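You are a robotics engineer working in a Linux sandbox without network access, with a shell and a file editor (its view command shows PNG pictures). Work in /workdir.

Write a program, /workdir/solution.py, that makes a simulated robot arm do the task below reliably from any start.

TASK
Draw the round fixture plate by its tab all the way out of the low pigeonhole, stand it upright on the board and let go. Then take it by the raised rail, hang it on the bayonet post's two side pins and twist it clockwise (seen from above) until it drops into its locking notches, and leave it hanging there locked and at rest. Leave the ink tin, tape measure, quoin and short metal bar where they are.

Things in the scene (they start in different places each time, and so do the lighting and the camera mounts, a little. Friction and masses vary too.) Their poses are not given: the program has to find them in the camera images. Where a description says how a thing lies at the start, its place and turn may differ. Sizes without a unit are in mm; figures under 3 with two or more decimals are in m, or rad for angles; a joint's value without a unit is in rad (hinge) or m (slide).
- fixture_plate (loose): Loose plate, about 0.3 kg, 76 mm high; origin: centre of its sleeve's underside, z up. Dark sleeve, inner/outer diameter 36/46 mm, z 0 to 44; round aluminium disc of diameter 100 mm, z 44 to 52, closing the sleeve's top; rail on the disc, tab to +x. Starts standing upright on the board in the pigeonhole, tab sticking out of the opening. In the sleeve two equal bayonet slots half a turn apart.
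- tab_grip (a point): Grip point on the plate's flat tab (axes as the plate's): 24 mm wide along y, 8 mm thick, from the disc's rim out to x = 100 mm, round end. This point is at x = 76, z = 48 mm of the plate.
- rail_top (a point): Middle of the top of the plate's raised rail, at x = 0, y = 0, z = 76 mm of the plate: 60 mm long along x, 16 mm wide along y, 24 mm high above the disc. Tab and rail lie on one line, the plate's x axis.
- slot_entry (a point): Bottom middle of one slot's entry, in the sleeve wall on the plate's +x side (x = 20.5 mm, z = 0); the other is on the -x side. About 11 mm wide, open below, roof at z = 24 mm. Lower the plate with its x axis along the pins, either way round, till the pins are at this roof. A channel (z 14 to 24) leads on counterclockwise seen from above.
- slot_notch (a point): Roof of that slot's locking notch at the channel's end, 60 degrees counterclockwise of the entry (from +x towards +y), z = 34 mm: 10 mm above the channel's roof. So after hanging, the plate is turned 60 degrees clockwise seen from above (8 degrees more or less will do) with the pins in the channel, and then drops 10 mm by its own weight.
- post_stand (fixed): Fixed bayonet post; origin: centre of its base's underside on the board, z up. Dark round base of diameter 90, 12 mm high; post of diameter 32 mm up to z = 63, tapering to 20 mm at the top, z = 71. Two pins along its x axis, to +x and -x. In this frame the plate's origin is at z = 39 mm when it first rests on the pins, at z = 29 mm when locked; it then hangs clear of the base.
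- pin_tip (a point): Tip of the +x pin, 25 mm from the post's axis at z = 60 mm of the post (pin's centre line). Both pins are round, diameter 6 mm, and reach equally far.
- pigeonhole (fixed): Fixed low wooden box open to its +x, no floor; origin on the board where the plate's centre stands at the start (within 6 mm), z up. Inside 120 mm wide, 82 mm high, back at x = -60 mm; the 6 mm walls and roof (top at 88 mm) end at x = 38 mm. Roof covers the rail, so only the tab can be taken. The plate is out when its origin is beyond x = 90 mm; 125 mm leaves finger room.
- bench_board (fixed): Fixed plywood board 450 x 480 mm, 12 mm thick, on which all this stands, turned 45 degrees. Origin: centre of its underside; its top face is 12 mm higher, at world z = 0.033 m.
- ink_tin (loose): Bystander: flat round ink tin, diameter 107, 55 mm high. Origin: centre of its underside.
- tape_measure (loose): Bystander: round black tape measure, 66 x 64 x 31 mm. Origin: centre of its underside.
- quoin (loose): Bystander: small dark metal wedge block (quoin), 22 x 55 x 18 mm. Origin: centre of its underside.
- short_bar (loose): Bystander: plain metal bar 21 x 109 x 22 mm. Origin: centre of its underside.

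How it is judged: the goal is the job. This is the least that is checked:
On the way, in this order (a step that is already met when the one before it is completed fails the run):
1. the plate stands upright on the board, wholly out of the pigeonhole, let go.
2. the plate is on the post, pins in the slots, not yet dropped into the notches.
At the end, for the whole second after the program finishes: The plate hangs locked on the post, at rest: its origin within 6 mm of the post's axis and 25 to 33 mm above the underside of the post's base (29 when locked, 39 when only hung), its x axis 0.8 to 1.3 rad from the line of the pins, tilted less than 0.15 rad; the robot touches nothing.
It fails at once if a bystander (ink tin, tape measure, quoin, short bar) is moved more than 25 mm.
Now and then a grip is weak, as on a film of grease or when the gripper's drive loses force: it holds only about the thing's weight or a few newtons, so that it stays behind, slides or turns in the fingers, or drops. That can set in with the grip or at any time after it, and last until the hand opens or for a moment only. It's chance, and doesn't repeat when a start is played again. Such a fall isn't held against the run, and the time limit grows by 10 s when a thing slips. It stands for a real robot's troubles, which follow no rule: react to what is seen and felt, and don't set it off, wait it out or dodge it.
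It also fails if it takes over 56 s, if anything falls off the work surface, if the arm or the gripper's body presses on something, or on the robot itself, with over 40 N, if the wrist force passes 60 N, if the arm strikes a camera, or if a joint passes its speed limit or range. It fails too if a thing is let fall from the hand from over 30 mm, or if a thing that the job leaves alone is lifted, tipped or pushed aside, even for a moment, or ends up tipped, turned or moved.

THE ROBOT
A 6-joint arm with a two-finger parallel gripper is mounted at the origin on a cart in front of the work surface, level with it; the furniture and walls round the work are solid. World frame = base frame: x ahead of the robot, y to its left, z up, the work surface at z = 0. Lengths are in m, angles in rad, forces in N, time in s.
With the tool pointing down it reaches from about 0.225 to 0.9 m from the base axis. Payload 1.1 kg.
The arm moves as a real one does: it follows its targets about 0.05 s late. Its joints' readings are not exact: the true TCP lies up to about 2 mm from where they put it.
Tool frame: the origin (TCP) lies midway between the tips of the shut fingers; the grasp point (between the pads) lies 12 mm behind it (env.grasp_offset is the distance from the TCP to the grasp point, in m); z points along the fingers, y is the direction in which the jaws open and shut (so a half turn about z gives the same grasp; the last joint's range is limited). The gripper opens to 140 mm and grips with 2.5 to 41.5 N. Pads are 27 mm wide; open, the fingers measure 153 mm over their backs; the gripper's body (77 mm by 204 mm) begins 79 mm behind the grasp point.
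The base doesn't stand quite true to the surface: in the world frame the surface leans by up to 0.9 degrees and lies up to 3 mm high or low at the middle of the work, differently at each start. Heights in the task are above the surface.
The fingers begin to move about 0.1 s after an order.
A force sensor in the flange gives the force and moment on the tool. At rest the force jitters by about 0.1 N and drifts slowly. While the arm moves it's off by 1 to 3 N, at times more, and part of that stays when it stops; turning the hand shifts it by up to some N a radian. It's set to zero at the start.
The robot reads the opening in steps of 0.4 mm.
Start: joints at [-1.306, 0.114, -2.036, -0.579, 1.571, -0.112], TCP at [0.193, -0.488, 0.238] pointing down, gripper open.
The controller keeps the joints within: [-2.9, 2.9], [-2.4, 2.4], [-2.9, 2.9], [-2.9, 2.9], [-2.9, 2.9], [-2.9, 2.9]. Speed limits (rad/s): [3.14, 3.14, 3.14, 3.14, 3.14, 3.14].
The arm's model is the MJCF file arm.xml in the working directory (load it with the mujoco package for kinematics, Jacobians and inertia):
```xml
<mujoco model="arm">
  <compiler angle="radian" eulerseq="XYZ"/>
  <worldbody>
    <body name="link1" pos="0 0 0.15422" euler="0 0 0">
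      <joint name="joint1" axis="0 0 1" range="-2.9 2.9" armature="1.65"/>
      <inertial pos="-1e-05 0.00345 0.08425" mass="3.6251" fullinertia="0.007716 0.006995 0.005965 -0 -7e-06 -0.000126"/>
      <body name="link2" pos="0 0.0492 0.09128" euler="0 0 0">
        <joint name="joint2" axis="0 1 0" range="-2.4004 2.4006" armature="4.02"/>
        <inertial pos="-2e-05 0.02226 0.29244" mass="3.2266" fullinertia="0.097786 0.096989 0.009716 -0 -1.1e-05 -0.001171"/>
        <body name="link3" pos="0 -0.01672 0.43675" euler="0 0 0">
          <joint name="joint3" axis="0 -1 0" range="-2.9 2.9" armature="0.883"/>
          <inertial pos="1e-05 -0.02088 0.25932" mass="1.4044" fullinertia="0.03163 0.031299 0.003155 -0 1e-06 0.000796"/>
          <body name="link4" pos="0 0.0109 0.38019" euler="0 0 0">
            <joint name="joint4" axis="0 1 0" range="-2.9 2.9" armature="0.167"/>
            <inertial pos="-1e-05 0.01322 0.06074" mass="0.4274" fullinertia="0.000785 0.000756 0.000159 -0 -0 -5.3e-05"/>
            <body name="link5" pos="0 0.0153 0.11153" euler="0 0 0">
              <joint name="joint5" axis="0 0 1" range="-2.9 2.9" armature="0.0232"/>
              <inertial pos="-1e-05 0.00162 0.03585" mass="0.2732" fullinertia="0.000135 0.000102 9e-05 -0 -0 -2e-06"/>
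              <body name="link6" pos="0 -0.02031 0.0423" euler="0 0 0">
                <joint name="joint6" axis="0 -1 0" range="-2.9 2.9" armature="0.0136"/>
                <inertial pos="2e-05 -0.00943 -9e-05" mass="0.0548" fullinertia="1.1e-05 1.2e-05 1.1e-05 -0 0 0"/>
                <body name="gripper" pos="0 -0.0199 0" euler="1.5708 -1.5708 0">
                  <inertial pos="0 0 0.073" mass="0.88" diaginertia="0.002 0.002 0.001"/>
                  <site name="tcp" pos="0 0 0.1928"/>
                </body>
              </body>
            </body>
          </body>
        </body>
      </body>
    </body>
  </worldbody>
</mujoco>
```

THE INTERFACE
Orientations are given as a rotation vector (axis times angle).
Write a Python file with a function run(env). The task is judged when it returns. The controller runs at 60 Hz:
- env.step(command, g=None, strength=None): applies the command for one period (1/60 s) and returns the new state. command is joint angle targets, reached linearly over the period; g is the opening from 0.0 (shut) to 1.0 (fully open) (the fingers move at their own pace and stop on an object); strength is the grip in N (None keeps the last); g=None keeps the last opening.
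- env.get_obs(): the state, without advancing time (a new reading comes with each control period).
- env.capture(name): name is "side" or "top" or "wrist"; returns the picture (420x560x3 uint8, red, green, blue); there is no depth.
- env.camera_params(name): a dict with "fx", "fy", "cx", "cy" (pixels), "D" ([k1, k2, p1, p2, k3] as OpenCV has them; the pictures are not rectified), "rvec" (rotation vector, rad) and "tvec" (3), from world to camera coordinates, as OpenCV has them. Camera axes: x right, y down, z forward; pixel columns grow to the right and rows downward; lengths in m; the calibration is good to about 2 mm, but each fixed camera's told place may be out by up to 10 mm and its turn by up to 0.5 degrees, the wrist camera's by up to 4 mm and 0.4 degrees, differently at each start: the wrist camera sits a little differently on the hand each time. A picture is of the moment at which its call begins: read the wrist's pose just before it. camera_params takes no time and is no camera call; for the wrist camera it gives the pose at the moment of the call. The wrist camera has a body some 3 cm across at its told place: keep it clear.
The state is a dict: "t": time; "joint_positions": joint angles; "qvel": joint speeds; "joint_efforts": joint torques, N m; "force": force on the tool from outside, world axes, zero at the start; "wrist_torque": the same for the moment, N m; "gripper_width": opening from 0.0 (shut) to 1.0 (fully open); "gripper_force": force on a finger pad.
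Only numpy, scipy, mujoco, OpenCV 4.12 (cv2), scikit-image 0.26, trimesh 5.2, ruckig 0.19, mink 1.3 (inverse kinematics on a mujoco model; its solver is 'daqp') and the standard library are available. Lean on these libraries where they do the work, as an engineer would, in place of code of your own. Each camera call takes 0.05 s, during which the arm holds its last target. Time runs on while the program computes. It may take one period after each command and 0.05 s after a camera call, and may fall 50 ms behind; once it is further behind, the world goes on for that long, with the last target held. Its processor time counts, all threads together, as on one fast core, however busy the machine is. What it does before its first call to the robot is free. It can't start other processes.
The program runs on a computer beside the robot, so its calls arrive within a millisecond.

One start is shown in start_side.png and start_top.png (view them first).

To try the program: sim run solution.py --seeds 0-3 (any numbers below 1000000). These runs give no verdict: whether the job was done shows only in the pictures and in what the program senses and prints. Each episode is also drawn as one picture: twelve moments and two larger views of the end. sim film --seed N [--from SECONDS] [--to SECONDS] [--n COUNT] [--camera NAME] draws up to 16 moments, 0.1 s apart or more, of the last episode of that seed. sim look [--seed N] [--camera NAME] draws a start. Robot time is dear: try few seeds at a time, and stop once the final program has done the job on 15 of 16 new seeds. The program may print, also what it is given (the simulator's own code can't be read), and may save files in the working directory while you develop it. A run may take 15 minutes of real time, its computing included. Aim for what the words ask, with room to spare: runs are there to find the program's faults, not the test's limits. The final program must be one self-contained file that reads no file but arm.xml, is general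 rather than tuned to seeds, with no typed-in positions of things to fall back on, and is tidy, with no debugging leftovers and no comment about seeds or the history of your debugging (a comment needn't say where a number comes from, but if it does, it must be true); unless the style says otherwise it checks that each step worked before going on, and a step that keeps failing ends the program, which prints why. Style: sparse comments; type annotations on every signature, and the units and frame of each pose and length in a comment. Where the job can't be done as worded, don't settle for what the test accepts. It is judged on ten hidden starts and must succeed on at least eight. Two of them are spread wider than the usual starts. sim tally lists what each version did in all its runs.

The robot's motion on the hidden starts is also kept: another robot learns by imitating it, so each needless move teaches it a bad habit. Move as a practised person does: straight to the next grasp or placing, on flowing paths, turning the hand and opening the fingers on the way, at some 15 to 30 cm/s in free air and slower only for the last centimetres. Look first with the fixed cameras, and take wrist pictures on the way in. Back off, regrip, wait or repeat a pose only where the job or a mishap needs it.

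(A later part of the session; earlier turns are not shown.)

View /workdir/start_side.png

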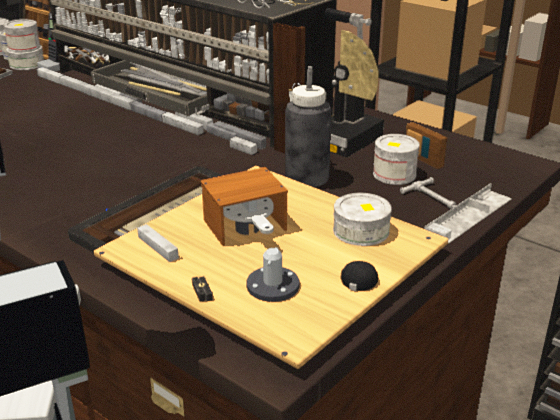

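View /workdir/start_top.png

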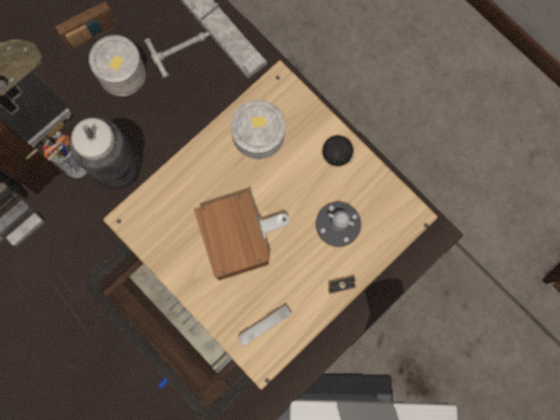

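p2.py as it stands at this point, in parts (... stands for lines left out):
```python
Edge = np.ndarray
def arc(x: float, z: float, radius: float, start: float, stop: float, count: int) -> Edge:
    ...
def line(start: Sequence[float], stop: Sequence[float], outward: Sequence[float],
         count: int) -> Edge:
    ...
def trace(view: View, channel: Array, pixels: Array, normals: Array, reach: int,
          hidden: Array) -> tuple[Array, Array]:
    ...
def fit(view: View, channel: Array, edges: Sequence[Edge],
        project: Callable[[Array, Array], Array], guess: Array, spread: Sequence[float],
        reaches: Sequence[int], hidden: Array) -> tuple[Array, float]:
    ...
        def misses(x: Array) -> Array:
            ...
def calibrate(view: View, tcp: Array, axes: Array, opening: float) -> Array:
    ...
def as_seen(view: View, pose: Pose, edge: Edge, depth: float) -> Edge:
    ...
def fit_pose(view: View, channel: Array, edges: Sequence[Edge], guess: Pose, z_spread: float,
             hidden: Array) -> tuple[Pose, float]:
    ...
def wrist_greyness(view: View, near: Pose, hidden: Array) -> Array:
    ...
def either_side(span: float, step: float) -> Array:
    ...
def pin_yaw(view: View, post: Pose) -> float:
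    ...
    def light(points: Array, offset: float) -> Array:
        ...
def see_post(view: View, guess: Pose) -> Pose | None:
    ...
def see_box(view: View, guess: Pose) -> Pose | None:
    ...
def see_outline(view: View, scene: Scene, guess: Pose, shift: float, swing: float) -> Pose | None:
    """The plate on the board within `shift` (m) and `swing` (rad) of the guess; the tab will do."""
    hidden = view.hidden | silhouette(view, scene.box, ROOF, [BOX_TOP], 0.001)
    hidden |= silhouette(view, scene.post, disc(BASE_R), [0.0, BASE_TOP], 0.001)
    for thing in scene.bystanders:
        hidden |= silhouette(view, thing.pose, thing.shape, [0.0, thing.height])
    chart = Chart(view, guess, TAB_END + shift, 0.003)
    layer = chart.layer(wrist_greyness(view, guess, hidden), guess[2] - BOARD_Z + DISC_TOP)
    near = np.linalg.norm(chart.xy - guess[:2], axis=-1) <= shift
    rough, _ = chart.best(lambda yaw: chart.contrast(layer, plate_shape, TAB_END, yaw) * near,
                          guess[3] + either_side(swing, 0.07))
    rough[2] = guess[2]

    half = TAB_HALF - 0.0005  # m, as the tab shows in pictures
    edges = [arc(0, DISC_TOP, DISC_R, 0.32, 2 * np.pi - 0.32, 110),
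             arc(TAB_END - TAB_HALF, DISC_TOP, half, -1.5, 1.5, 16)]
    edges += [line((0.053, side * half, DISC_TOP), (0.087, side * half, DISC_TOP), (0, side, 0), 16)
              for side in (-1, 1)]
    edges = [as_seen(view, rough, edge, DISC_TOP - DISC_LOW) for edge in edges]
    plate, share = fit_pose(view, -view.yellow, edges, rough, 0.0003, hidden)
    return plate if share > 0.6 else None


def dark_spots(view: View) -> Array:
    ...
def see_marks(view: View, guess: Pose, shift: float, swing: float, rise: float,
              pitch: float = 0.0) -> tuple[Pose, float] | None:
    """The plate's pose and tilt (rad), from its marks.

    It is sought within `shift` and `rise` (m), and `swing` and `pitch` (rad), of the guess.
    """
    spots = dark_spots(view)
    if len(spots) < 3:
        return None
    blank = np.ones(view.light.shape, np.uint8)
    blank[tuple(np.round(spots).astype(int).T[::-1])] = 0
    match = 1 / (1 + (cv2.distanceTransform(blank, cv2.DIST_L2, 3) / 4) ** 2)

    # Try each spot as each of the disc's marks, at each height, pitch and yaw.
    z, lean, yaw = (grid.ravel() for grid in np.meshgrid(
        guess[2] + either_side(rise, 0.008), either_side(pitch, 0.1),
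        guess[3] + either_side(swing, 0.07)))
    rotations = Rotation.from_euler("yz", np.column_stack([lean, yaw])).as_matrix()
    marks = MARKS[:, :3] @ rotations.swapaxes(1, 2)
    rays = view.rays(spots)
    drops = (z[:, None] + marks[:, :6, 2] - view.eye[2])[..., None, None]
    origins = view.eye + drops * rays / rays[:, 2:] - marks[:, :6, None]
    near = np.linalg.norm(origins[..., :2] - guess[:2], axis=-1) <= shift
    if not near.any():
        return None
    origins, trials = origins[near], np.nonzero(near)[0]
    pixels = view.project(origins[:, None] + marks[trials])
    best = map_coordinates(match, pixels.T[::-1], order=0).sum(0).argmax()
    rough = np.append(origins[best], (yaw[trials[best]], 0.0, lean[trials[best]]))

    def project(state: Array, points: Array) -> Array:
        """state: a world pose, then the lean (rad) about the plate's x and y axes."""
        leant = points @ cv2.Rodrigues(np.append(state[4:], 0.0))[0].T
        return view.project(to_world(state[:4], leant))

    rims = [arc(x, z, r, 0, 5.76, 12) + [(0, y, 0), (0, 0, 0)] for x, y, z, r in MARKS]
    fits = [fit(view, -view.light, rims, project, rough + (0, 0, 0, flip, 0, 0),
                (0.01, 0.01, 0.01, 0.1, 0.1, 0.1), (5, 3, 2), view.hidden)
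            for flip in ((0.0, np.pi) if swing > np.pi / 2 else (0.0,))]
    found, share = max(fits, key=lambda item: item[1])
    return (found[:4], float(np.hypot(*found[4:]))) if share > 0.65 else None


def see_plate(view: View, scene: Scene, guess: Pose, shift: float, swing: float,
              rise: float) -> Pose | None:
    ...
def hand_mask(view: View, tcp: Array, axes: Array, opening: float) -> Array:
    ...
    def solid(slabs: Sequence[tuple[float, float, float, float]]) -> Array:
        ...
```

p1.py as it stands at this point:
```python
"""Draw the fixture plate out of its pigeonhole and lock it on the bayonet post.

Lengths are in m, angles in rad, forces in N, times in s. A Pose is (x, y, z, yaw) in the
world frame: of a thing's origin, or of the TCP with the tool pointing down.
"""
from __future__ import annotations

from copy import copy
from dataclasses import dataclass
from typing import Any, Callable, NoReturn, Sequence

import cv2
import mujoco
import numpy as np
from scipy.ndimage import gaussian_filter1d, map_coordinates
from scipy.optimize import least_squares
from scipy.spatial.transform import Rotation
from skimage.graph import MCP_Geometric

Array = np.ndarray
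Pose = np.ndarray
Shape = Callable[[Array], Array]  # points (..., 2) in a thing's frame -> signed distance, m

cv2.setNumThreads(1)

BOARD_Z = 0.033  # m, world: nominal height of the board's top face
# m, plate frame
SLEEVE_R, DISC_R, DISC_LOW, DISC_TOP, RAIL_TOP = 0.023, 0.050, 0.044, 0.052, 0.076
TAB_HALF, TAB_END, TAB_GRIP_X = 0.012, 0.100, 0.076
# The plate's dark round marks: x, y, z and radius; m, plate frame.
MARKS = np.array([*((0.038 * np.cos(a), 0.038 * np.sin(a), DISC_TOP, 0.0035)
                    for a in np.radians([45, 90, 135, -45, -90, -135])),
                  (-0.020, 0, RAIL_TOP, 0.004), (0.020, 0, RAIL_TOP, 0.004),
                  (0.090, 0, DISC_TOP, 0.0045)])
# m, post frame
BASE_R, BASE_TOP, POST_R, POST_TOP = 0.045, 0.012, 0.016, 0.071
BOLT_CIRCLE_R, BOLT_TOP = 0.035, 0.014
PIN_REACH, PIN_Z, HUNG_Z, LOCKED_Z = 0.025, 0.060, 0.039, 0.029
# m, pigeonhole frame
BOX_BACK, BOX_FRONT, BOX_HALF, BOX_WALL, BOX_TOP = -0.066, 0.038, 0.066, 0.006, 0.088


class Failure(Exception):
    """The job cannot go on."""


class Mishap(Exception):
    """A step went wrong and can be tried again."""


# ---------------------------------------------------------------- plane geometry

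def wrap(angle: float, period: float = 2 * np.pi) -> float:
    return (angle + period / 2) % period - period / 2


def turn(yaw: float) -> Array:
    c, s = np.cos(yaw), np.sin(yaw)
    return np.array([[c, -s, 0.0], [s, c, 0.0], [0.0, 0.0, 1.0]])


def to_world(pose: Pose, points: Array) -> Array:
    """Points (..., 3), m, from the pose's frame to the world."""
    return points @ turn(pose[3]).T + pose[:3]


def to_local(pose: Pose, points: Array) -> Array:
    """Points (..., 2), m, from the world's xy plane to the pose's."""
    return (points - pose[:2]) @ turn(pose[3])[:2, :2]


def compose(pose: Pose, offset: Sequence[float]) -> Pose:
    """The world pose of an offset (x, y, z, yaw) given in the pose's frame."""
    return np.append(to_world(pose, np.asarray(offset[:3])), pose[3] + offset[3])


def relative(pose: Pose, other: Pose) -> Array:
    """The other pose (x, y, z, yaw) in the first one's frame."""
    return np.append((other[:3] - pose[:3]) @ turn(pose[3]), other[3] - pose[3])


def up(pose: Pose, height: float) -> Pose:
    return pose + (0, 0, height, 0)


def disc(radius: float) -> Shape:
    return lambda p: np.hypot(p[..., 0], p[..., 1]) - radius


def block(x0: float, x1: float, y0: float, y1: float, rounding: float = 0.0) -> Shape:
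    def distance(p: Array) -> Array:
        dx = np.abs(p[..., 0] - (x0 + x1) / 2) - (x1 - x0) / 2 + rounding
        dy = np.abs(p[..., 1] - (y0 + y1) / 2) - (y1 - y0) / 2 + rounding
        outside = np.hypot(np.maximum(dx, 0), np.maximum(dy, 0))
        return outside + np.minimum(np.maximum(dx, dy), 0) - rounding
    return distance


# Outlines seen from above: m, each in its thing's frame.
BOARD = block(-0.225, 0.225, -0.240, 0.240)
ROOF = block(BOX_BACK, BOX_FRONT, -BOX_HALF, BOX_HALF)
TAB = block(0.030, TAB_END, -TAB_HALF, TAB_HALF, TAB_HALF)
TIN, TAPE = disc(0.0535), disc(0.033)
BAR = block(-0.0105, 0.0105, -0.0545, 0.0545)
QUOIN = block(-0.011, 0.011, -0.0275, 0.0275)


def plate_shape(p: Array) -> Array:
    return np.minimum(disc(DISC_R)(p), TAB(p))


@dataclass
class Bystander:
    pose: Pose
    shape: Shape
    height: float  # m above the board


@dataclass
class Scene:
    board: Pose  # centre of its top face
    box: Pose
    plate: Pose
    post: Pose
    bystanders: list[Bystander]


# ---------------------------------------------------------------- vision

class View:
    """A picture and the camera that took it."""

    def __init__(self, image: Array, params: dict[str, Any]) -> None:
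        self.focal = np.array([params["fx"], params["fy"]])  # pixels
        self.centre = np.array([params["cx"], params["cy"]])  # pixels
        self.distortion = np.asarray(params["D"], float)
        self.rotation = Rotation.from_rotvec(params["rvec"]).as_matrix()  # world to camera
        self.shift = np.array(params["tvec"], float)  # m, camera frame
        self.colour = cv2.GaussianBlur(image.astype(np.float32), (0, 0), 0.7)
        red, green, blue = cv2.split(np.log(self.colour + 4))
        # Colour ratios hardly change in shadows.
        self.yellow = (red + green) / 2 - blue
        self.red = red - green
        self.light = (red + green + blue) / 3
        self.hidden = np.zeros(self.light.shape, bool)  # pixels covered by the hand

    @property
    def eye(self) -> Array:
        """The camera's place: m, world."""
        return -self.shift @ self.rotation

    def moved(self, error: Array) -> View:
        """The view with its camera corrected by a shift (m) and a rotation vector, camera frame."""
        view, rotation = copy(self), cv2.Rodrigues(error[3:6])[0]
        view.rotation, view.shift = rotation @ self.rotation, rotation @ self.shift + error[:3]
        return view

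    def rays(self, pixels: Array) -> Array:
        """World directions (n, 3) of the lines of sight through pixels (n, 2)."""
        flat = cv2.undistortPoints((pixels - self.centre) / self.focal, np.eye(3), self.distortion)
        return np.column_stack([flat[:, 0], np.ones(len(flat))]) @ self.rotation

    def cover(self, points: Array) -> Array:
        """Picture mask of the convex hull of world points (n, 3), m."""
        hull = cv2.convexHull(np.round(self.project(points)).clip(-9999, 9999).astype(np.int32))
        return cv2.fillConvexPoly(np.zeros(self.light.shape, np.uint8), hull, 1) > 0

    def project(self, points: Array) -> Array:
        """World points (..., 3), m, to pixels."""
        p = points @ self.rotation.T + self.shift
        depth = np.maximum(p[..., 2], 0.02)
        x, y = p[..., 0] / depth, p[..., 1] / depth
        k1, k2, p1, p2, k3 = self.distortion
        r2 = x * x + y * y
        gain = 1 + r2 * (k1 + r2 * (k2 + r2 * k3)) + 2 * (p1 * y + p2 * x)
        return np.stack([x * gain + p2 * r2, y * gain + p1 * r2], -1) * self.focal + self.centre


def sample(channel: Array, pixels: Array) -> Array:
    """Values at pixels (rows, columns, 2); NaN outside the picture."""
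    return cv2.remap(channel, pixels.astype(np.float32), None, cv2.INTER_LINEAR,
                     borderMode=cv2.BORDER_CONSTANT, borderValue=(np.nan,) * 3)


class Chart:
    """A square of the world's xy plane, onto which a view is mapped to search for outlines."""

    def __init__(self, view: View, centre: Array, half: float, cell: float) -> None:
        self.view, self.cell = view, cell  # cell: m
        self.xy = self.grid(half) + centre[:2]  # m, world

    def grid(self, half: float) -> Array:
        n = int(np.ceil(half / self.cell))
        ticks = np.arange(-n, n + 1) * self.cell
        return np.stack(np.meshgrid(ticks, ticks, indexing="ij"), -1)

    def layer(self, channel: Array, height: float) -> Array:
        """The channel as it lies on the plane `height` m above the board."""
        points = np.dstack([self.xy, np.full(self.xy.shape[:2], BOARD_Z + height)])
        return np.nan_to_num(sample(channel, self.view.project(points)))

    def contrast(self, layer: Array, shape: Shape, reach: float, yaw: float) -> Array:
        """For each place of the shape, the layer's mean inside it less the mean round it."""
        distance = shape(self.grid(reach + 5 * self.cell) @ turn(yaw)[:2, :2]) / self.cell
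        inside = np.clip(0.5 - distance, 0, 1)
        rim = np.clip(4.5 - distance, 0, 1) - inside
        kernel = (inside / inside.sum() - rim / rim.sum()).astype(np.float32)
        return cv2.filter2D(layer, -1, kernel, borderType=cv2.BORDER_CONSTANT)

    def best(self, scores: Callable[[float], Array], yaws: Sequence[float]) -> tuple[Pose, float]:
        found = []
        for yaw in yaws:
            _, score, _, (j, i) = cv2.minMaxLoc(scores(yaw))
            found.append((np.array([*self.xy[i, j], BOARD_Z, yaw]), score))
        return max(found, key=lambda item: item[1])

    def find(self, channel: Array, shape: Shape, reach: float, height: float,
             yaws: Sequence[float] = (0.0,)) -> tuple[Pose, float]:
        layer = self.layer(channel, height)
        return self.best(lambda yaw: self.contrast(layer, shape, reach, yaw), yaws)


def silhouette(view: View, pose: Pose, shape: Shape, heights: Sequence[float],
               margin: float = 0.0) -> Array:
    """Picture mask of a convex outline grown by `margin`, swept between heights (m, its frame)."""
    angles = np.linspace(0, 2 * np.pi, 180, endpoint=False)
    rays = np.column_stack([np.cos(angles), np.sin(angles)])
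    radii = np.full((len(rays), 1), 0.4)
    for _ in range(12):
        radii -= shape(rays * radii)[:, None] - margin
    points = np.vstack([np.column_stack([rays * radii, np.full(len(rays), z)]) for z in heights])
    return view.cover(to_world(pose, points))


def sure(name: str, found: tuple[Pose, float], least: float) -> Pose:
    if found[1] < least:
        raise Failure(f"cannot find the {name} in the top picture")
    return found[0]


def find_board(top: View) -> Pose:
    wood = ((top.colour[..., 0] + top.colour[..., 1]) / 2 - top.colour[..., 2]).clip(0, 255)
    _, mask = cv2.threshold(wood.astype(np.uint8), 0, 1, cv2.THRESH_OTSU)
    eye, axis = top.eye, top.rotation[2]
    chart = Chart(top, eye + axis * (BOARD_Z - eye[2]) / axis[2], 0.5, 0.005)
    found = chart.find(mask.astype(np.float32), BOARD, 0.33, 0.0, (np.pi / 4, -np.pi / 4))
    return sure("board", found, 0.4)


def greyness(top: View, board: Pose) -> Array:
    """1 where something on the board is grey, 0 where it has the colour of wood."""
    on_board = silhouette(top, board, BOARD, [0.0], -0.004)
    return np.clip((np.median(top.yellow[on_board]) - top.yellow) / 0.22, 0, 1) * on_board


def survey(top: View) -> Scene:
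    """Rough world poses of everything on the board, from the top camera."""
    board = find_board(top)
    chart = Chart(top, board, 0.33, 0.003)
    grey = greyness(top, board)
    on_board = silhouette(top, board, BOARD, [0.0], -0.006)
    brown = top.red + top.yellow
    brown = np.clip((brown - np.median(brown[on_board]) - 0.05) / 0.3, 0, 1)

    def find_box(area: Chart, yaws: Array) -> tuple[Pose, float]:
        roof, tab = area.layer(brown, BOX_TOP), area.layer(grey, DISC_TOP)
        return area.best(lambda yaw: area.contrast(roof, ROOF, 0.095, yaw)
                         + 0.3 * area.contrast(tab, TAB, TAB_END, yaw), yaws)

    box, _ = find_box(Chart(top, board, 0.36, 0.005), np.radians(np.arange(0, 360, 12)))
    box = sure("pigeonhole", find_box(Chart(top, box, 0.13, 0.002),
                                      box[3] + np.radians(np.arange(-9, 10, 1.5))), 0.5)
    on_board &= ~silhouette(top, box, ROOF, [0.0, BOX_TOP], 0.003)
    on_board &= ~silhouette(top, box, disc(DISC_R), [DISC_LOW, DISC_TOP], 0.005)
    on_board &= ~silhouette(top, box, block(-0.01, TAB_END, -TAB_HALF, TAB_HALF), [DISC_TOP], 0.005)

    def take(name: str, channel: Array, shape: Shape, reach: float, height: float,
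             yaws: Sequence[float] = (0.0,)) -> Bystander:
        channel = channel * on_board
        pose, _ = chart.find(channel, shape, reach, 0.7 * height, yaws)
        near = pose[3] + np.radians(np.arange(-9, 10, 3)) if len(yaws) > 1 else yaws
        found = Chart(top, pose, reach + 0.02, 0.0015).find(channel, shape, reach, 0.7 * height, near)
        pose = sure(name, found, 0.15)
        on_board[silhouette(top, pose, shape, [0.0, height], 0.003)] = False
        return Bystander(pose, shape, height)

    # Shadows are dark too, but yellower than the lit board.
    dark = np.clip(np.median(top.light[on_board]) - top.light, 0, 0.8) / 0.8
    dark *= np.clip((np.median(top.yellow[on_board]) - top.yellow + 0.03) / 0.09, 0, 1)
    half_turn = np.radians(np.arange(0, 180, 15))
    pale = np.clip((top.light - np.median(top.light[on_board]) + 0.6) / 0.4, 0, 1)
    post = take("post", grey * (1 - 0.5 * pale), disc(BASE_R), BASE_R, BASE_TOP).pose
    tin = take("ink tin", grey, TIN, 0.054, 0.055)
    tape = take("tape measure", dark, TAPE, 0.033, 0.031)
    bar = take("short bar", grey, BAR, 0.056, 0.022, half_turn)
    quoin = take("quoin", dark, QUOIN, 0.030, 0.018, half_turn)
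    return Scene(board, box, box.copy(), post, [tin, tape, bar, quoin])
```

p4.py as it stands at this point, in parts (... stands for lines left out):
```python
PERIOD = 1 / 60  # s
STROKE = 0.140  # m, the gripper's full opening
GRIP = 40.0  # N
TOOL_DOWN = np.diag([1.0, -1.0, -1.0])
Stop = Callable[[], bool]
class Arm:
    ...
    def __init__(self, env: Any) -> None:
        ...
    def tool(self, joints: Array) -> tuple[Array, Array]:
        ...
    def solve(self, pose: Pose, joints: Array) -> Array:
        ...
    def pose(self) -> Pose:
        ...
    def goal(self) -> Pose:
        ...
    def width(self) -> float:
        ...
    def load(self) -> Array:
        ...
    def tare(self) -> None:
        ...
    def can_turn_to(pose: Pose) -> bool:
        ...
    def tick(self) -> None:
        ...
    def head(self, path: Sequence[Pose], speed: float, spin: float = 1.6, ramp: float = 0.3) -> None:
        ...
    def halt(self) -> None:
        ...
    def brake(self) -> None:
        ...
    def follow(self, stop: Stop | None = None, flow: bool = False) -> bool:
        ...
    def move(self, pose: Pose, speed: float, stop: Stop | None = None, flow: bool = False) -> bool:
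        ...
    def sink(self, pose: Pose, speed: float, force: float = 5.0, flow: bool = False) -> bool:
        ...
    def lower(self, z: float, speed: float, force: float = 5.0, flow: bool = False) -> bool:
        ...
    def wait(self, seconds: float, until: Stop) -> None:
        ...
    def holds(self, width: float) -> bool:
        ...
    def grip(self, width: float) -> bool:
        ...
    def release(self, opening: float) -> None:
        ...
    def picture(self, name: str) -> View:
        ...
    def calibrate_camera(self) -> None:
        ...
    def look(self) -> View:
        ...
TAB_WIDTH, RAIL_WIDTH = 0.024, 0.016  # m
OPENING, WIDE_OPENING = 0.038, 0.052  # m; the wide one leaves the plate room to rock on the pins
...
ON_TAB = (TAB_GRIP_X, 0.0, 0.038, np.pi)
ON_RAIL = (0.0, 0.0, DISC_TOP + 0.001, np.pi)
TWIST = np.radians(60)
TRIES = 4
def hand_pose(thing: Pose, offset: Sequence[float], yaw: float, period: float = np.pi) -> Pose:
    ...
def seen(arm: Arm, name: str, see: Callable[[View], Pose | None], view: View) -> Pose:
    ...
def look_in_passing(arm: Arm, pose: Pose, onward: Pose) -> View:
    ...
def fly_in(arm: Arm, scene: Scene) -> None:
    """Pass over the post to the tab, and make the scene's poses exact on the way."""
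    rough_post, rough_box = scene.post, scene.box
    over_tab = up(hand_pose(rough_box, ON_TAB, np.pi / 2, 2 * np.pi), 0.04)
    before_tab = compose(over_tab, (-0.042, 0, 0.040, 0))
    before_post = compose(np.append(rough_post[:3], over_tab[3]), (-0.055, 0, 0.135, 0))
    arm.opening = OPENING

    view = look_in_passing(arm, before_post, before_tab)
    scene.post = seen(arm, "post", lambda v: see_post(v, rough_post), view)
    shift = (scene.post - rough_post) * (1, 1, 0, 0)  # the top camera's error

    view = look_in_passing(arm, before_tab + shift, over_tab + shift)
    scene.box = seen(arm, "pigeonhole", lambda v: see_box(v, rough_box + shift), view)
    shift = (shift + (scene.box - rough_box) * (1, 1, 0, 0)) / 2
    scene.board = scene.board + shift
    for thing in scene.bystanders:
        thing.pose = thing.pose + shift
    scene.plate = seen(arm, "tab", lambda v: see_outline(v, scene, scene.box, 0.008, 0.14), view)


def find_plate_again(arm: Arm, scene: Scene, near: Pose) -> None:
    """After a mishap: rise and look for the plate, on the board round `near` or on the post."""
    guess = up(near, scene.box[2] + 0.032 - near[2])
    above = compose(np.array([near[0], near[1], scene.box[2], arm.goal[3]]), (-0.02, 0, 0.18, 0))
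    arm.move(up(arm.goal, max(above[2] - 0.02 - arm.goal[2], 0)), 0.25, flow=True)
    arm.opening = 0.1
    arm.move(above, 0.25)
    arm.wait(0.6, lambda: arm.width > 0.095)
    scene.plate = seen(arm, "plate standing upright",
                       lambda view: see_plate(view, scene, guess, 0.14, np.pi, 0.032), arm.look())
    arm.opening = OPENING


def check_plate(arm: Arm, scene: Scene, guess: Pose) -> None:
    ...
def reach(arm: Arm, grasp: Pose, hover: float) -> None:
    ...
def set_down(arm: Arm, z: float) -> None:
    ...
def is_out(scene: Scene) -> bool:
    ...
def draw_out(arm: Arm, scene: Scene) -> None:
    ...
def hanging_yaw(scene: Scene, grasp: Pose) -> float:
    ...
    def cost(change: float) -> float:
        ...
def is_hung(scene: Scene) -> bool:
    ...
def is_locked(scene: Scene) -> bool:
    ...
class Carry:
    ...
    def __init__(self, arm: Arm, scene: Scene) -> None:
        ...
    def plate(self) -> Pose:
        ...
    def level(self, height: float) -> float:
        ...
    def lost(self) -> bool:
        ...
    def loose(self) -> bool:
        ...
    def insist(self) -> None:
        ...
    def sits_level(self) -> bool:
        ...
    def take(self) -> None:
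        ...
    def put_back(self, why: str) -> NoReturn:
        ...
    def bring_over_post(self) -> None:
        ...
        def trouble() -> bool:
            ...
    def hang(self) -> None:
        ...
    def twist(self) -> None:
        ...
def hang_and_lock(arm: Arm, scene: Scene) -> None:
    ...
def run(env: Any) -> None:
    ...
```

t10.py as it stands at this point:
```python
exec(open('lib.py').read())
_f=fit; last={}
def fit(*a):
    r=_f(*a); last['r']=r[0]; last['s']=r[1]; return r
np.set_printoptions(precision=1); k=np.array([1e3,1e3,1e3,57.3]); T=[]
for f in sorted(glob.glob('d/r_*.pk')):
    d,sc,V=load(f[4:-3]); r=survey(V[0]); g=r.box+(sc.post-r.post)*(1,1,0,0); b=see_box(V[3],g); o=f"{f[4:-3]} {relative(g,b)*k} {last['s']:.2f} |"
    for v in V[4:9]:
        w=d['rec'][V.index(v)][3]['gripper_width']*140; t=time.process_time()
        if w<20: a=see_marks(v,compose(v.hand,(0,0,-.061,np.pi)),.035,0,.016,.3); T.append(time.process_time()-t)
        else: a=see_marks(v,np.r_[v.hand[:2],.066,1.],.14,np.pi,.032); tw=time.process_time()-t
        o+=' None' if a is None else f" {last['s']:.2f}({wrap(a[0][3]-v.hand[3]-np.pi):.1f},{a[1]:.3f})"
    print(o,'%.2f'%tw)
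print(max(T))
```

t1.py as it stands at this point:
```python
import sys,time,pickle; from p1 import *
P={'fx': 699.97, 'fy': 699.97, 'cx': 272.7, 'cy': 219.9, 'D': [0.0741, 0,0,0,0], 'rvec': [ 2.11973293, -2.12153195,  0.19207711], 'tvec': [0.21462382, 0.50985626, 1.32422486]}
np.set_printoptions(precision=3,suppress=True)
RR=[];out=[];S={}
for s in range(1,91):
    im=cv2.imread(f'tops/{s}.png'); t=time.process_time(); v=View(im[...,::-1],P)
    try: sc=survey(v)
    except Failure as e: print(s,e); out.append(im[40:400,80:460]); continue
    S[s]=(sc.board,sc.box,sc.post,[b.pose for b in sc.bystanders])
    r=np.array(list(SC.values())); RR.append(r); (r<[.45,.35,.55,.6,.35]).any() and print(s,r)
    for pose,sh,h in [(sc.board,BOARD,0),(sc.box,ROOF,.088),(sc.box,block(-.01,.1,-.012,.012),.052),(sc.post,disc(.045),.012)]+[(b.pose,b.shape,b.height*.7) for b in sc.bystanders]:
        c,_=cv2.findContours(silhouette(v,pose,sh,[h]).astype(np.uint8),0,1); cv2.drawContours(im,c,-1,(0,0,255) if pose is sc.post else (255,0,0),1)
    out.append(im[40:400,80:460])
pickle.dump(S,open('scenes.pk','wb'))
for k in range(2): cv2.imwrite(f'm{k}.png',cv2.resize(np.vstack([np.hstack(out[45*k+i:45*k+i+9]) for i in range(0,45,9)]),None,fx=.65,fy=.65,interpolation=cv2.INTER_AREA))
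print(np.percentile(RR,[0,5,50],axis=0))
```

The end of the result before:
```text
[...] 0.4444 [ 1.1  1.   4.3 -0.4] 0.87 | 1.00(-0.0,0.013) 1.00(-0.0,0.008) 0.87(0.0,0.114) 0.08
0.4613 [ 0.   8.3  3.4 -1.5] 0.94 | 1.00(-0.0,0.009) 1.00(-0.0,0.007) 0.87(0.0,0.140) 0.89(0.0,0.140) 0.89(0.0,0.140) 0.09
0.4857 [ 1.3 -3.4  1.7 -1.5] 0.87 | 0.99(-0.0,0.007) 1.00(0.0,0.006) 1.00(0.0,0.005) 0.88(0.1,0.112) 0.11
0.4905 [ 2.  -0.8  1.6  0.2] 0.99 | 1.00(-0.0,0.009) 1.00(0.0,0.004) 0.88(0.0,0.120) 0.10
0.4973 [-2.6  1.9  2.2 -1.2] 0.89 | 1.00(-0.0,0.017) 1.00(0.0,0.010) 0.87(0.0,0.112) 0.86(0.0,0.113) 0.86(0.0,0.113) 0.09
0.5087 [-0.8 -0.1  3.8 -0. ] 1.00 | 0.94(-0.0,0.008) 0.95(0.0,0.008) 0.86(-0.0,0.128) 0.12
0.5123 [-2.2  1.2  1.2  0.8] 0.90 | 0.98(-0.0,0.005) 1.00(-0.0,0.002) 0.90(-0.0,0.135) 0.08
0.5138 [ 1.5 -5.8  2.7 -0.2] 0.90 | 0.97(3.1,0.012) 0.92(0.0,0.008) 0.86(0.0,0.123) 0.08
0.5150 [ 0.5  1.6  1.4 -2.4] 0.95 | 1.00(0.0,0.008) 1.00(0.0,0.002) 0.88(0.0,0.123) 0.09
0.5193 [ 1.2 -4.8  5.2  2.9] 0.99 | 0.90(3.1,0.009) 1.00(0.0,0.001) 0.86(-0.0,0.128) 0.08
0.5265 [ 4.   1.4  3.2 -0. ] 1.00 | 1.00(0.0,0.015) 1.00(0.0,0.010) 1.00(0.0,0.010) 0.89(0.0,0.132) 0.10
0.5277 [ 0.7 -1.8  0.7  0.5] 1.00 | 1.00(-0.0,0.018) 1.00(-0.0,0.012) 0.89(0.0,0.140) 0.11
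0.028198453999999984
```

```bash
cd /workdir; python3 - <<'E'
s=open('p2.py').read()
a=s.index("    fits = [fit(view, -view.light, rims"); b=s.index("    return (found[:4]")
s=s[:a]+'''    found, share = fit(view, -view.light, rims, project, rough, (0.01, 0.01, 0.01, 0.1, 0.1, 0.1),
                       (5, 3, 2), view.hidden)
'''+s[b:]
open('p2.py','w').write(s)
s=open('p1.py').read()
s=s.replace('''    on_board &= ~silhouette(top, box, ROOF''','''    round_tab = silhouette(top, box, block(-0.01, TAB_END + 0.01, -0.028, 0.028), [DISC_TOP])
    plate = sure("tab", Chart(top, box, 0.12, 0.001).find(
        grey * round_tab, plate_shape, TAB_END, DISC_TOP, box[3] + np.radians([-4, 0, 4])), 0.02)
    on_board &= ~silhouette(top, box, ROOF''',1).replace("box, box.copy(), post","box, plate, post")
s=s.replace("block(-0.01, TAB_END, -TAB_HALF, TAB_HALF), [DISC_TOP], 0.005)","TAB, [DISC_TOP], 0.003)").replace("silhouette(top, box, TAB,","silhouette(top, plate, TAB,").replace("silhouette(top, box, disc(DISC_R)","silhouette(top, plate, disc(DISC_R)")
a=s.index("    round_tab ="); b=s.index("    on_board &= ~silhouette(top, box, ROOF")
s=s[:a]+'''    plate = sure("tab", Chart(top, box, 0.12, 0.0015).find(
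        grey, plate_shape, TAB_END, DISC_TOP, box[3] + np.radians([-4, 0, 4]), within=0.013), 0.02)
'''+s[b:]
s=s.replace('''             yaws: Sequence[float] = (0.0,)) -> tuple[Pose, float]:
        layer = self.layer(channel, height)
        return self.best(lambda yaw: self.contrast(layer, shape, reach, yaw), yaws)''','''             yaws: Sequence[float] = (0.0,), within: float = np.inf) -> tuple[Pose, float]:
        """Where the shape, no farther than `within` (m) from the middle, stands out most."""
        layer = self.layer(channel, height)
        near = np.linalg.norm(self.xy - self.xy.mean((0, 1)), axis=-1) <= within
        return self.best(lambda yaw: self.contrast(layer, shape, reach, yaw) - ~near, yaws)''')
s=s.replace("TAB = block(0.030, TAB_END,","TAB = block(-0.010, TAB_END,").replace("+ 0.3 * area.contrast","+ 0.45 * area.contrast")
open('p1.py','w').write(s)
s=open('p2.py').read()
a=s.index("    chart = Chart(view, guess, TAB_END + shift"); b=s.index("    rough[2] = guess[2]")
s=s[:a]+'''    rough, _ = Chart(view, guess, TAB_END + shift, 0.003).find(
        wrist_greyness(view, guess, hidden), plate_shape, TAB_END, guess[2] - BOARD_Z + DISC_TOP,
        guess[3] + either_side(swing, 0.07), within=shift)
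'''+s[b:]
open('p2.py','w').write(s)
s=open('p4.py').read()
a=s.index("    shift = (shift + (scene.box"); b=s.index("def find_plate_again")
s=s[:a]+'''    scene.plate = seen(arm, "tab", lambda v: see_outline(v, scene, scene.box, 0.008, 0.14), view)
    tab_shift = (compose(scene.plate, ON_TAB) - rough_tab) * (1, 1, 0, 0)
    scene.board = scene.board + shift
    for thing in scene.bystanders:
        to_post, to_tab = (np.linalg.norm((thing.pose - p)[:2]) for p in (rough_post, rough_tab))
        thing.pose = thing.pose + (shift * to_tab + tab_shift * to_post) / (to_tab + to_post)


'''+s[b:]
s=s.replace("rough_post, rough_box = scene.post, scene.box","rough_post, rough_box, rough_tab = scene.post, scene.box, compose(scene.plate, ON_TAB)").replace("up(hand_pose(rough_box, ON_TAB","up(hand_pose(scene.plate, ON_TAB")
open('p4.py','w').write(s)
s=open('t10.py').read()
s=s.replace("{last['s']:.2f} |\"","{last['s']:.2f} {((compose(sc.plate,ON_TAB)-compose(r.plate,ON_TAB)-sc.post+r.post)*k)[:2]} {((see_outline(V[3],sc,b,.008,.14)-sc.plate)*k)[:2]}|\"")
open('t10.py','w').write(s)
E
python3 t10.py
cat > t1.py <<'E'
exec(open('lib.py').read())
P={'fx': 699.97, 'fy': 699.97, 'cx': 272.7, 'cy': 219.9, 'D': [0.0741, 0,0,0,0], 'rvec': [ 2.11973293, -2.12153195,  0.19207711], 'tvec': [0.21462382, 0.50985626, 1.32422486]}
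_s=sure; SC={}
def sure(n,f,l): SC[n]=f[1]; return _s(n,f,l)
RR=[];out=[]
for s in range(1,91):
    im=cv2.imread(f'tops/{s}.png'); v=View(im[...,::-1],P)
    # stand-in for the told camera: pick the roll that fits the board
    def sc_(a): find_board(v.moved(np.r_[0,0,0,0,0,a])); return SC['board']
    v=v.moved(np.r_[0,0,0,0,0,max((-.1,-.05,0,.05,.1),key=sc_) if s in (8,38,40,55,57,75) else 0.])
    try: sc=survey(v)
    except Failure as e: print(s,e); continue
    r=np.array(list(SC.values())); RR.append(r)
    if (r<[.6,.7,.06,.47,.5,.55,.6,.38]).any():
        print(s,r)
        for pose,sh,h in [(sc.board,BOARD,0),(sc.box,ROOF,.088),(sc.plate,TAB,.052),(sc.post,disc(.045),.012)]+[(b.pose,b.shape,b.height*.7) for b in sc.bystanders]:
            c,_=cv2.findContours(silhouette(v,pose,sh,[h]).astype(np.uint8),0,1); cv2.drawContours(im,c,-1,(0,0,255) if pose is sc.post else (255,0,0),1)
        out.append(im[40:400,80:460])
print(list(SC)); print(np.percentile(RR,[0,5,50],axis=0))
out=out[:10]
while len(out)%5: out.append(out[0]*0)
cv2.imwrite('m.png',np.vstack([np.hstack(out[i:i+5]) for i in range(0,len(out),5)]))
E
python3 t1.py
```

View /workdir/m.png

```text
0.4058 [1.2 2.8 2.9 0. ] 0.95 [  11.4 -220.5] [-22.8 229.1]| 1.00(0.0,0.009) 1.00(0.0,0.010) 1.00(0.0,0.137) 0.99(0.0,0.136) 0.99(0.0,0.136) 0.10
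0.4295 [-0.7  3.5  1.9 -1. ] 1.00 [ 194.4 -184.3] [-173.9  195.7]| 1.00(0.0,0.005) 1.00(0.0,0.007) 1.00(0.0,0.126) 0.08
0.4415 [ 1.  -1.   2.6 -0.7] 1.00 [  60.3 -151. ] [-135.9  180.2]| 0.98(-0.0,0.008) 1.00(-0.0,0.008) 0.97(0.0,0.135) 0.98(0.0,0.134) 0.97(0.0,0.135) 0.06
0.4433 [ 0.3  5.5  2.6 -0.9] 0.94 [   1.2 -151. ] [-59.5 179.3]| 1.00(-0.0,0.025) 1.00(-0.0,0.026) 0.99(0.0,0.134) 0.07
0.4444 [ 1.1  1.   4.3 -0.4] 0.87 [  47.6 -132.6] [-14.4 133.5]| 1.00(-0.0,0.013) 1.00(-0.0,0.008) 1.00(0.0,0.114) 0.07
0.4613 [-2.   8.3  3.4 -1.5] 0.94 [  -1.1 -108. ] [  0.6 119.4]| 1.00(-0.0,0.009) 1.00(-0.0,0.007) 0.99(0.0,0.140) 1.00(0.0,0.140) 1.00(0.0,0.140) 0.07
0.4857 [-0.1 -3.2  1.8 -1.5] 0.87 [-111.7 -117.3] [ 62.4 130.8]| 0.99(-0.0,0.007) 1.00(0.0,0.006) 1.00(0.0,0.005) 1.00(0.1,0.112) 0.11
0.4905 [ 2.  -0.8  1.6  0.2] 0.99 [  24.9 -279.8] [-64.4 292.3]| 1.00(-0.0,0.009) 1.00(0.0,0.004) 1.00(0.0,0.120) 0.08
0.4973 [-1.6  2.2  2.2 -1.2] 0.89 [ -35.2 -329. ] [ 18.8 350.7]| 1.00(-0.0,0.017) 1.00(0.0,0.010) 1.00(0.0,0.112) 1.00(0.0,0.113) 1.00(0.0,0.113) 0.08
0.5087 [-0.8 -0.1  3.8 -0. ] 1.00 [ -23.3 -206.5] [  6.6 356.6]| 0.95(-0.0,0.008) 0.95(0.0,0.008) 0.98(-0.0,0.128) 0.08
0.5123 [-2.2  1.2  1.2  0.8] 0.90 [ -11.1 -112.4] [-82.  221.1]| 0.98(-0.0,0.005) 1.00(-0.0,0.002) 1.00(-0.0,0.135) 0.08
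0.5138 [ 1.5 -5.8  2.7 -0.2] 0.90 [-102.8 -125.9] [ 57.8 262.1]| 0.95(-0.0,0.011) 0.92(0.0,0.008) 1.00(0.0,0.123) 0.09
0.5150 [ 0.5  1.6  1.4 -2.4] 0.95 [  -6.3 -303.5] [ 24.4 308.5]| 1.00(0.0,0.008) 1.00(0.0,0.002) 1.00(0.0,0.123) 0.07
0.5193 [ 1.2 -4.8  5.2  2.9] 0.99 [  -3.9 -252.3] [-67.5 367.4]| 0.89(-0.0,0.009) 1.00(0.0,0.001) 0.95(-0.0,0.128) 0.07
0.5265 [ 3.5  3.2  3.2 -1.5] 1.00 [ -31.3 -111.1] [ 35.9 117.4]| 1.00(0.0,0.015) 1.00(0.0,0.010) 1.00(0.0,0.010) 1.00(0.0,0.132) 0.10
0.5277 [ 0.7 -1.8  0.7  0.5] 1.00 [ -37.1 -207.2] [-31.9 332.5]| 1.00(-0.0,0.018) 1.00(-0.0,0.012) 1.00(0.0,0.140) 0.11
0.029614179999999823
4 [0.72 0.67 0.19 0.68 0.6  0.79 0.76 0.64]
7 [0.66 0.67 0.17 0.73 0.63 0.83 0.73 0.68]
Traceback (most recent call last):
  File "/workdir/t1.py", line 10, in <module>
    v=v.moved(np.r_[0,0,0,0,0,max((-.1,-.05,0,.05,.1),key=sc_) if s in (8,38,40,55,57,75) else 0.])
                              ~~~^^^^^^^^^^^^^^^^^^^^^^^^^^^^^
  File "/workdir/t1.py", line 9, in sc_
    def sc_(a): find_board(v.moved(np.r_[0,0,0,0,0,a])); return SC['board']
                           ~~~~~~~^^^^^^^^^^^^^^^^^^^^
  File "<string>", line 154, in moved
cv2.error: OpenCV(4.12.0) /io/opencv/modules/calib3d/src/calibration_base.cpp:151: error: (-210:Unsupported format or combination of formats) The matrices must have 32f or 64f data type in function 'Rodrigues'
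```

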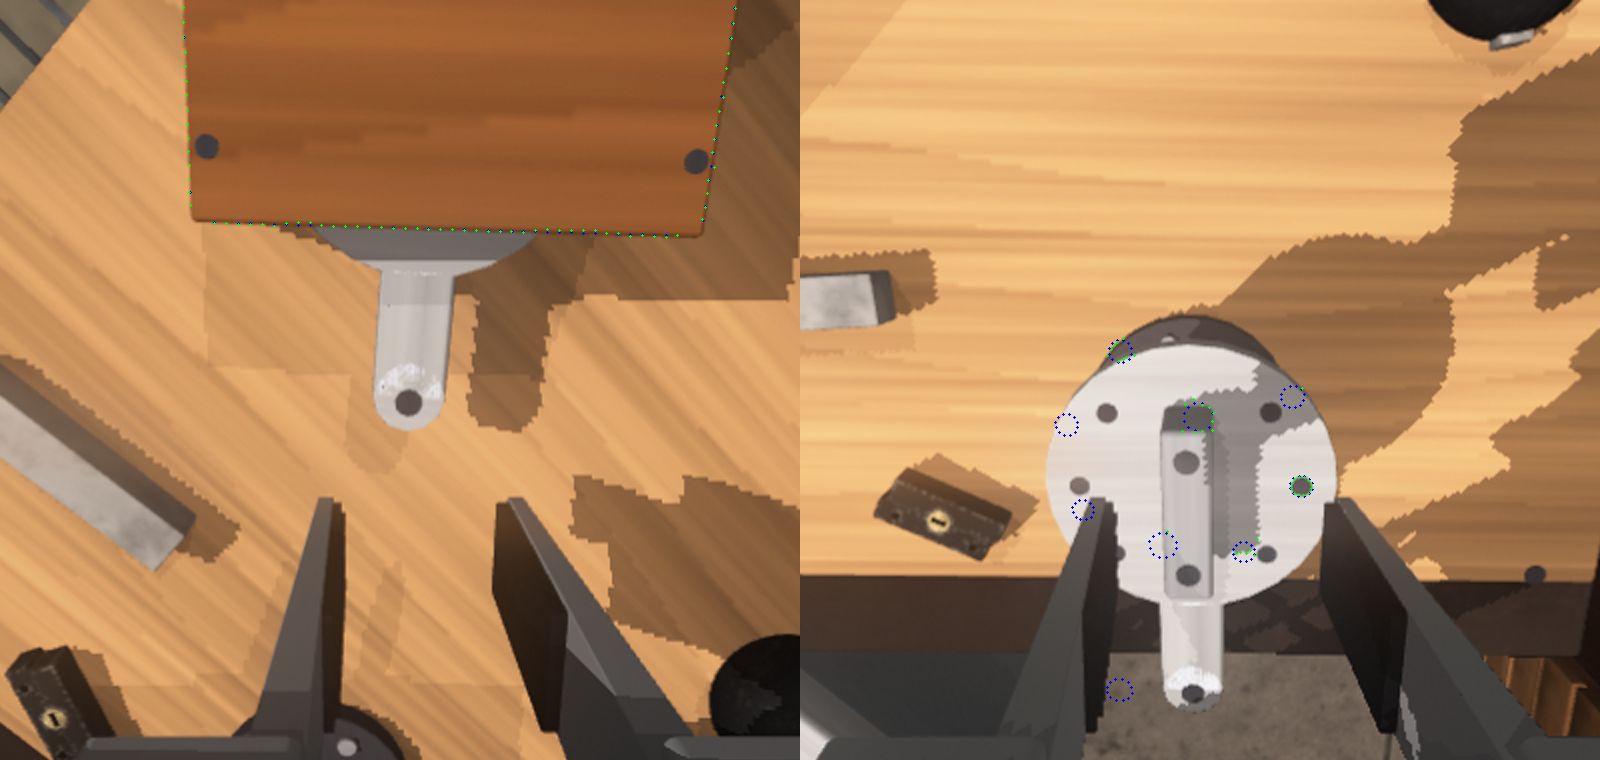

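```bash
cd /workdir; sed -i 's/-.05,0,.05/-.05,0.,.05/; s/\[.6,.7,.06,/[.6,.6,.12,/' t1.py; python3 t1.py; sed -i 's/b=see_box(V\[3\],g);/b=see_box(V[3],g); sc.plate=see_outline(V[3],sc,b,.008,.14);/' t10.py; python3 t10.py | cut -d'|' -f1
```

View /workdir/m.png

```text
2 [0.82 0.91 0.09 0.79 0.63 0.79 0.75 0.72]
20 [0.8  0.84 0.15 0.63 0.47 0.85 0.71 0.46]
22 [0.85 0.7  0.1  0.66 0.62 0.74 0.71 0.56]
23 [0.81 0.87 0.14 0.78 0.5  0.82 0.72 0.72]
35 [0.83 0.8  0.11 0.59 0.57 0.69 0.73 0.48]
45 [0.85 0.83 0.11 0.73 0.63 0.81 0.75 0.69]
52 [0.84 0.87 0.19 0.74 0.48 0.81 0.76 0.62]
55 [0.68 0.76 0.18 0.58 0.48 0.8  0.72 0.69]
62 [0.81 0.78 0.2  0.7  0.5  0.8  0.72 0.65]
66 [0.83 0.77 0.17 0.72 0.64 0.28 0.79 0.64]
71 [0.84 0.78 0.13 0.44 0.6  0.69 0.78 0.28]
79 [0.77 0.72 0.15 0.68 0.48 0.76 0.73 0.56]
['board', 'pigeonhole', 'tab', 'post', 'ink tin', 'tape measure', 'short bar', 'quoin']
[[0.66 0.63 0.09 0.44 0.47 0.28 0.67 0.28]
 [0.69 0.69 0.13 0.55 0.5  0.65 0.7  0.47]
 [0.81 0.8  0.17 0.68 0.6  0.78 0.75 0.64]]
0.4058 [1.2 2.8 2.9 0. ] 1.00 [1.  3.1] [0. 0.]
0.4295 [-0.7  3.5  1.9 -1. ] 1.00 [ 2.9 11.8] [0. 0.]
0.4415 [ 1.  -1.   2.6 -0.7] 0.93 [-2.5 10.8] [0. 0.]
0.4433 [ 0.3  5.5  2.6 -0.9] 1.00 [-0.2  8.8] [0. 0.]
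0.4444 [ 1.1  1.   4.3 -0.4] 0.96 [2.6 3.9] [0. 0.]
0.4613 [-2.   8.3  3.4 -1.5] 0.95 [-0.4 11.4] [0. 0.]
0.4857 [-0.1 -3.2  1.8 -1.5] 0.98 [-0.3  4. ] [0. 0.]
0.4905 [ 2.  -0.8  1.6  0.2] 1.00 [-1.8 10.9] [0. 0.]
0.4973 [-1.6  2.2  2.2 -1.2] 1.00 [ 4.  11.1] [0. 0.]
0.5087 [-0.8 -0.1  3.8 -0. ] 1.00 [ 6.4 14.7] [0. 0.]
0.5123 [-2.2  1.2  1.2  0.8] 1.00 [-1.8  9.5] [0. 0.]
0.5138 [ 1.5 -5.8  2.7 -0.2] 0.98 [ 2.2 12.2] [0. 0.]
0.5150 [ 0.5  1.6  1.4 -2.4] 1.00 [4.5 7.7] [0. 0.]
0.5193 [ 1.2 -4.8  5.2  2.9] 0.98 [ 0.2 12.4] [0. 0.]
0.5265 [ 3.5  3.2  3.2 -1.5] 0.97 [4.8 6.2] [0. 0.]
0.5277 [ 0.7 -1.8  0.7  0.5] 0.88 [ 1.7 13.3] [0. 0.]
0.025759895999999394
```

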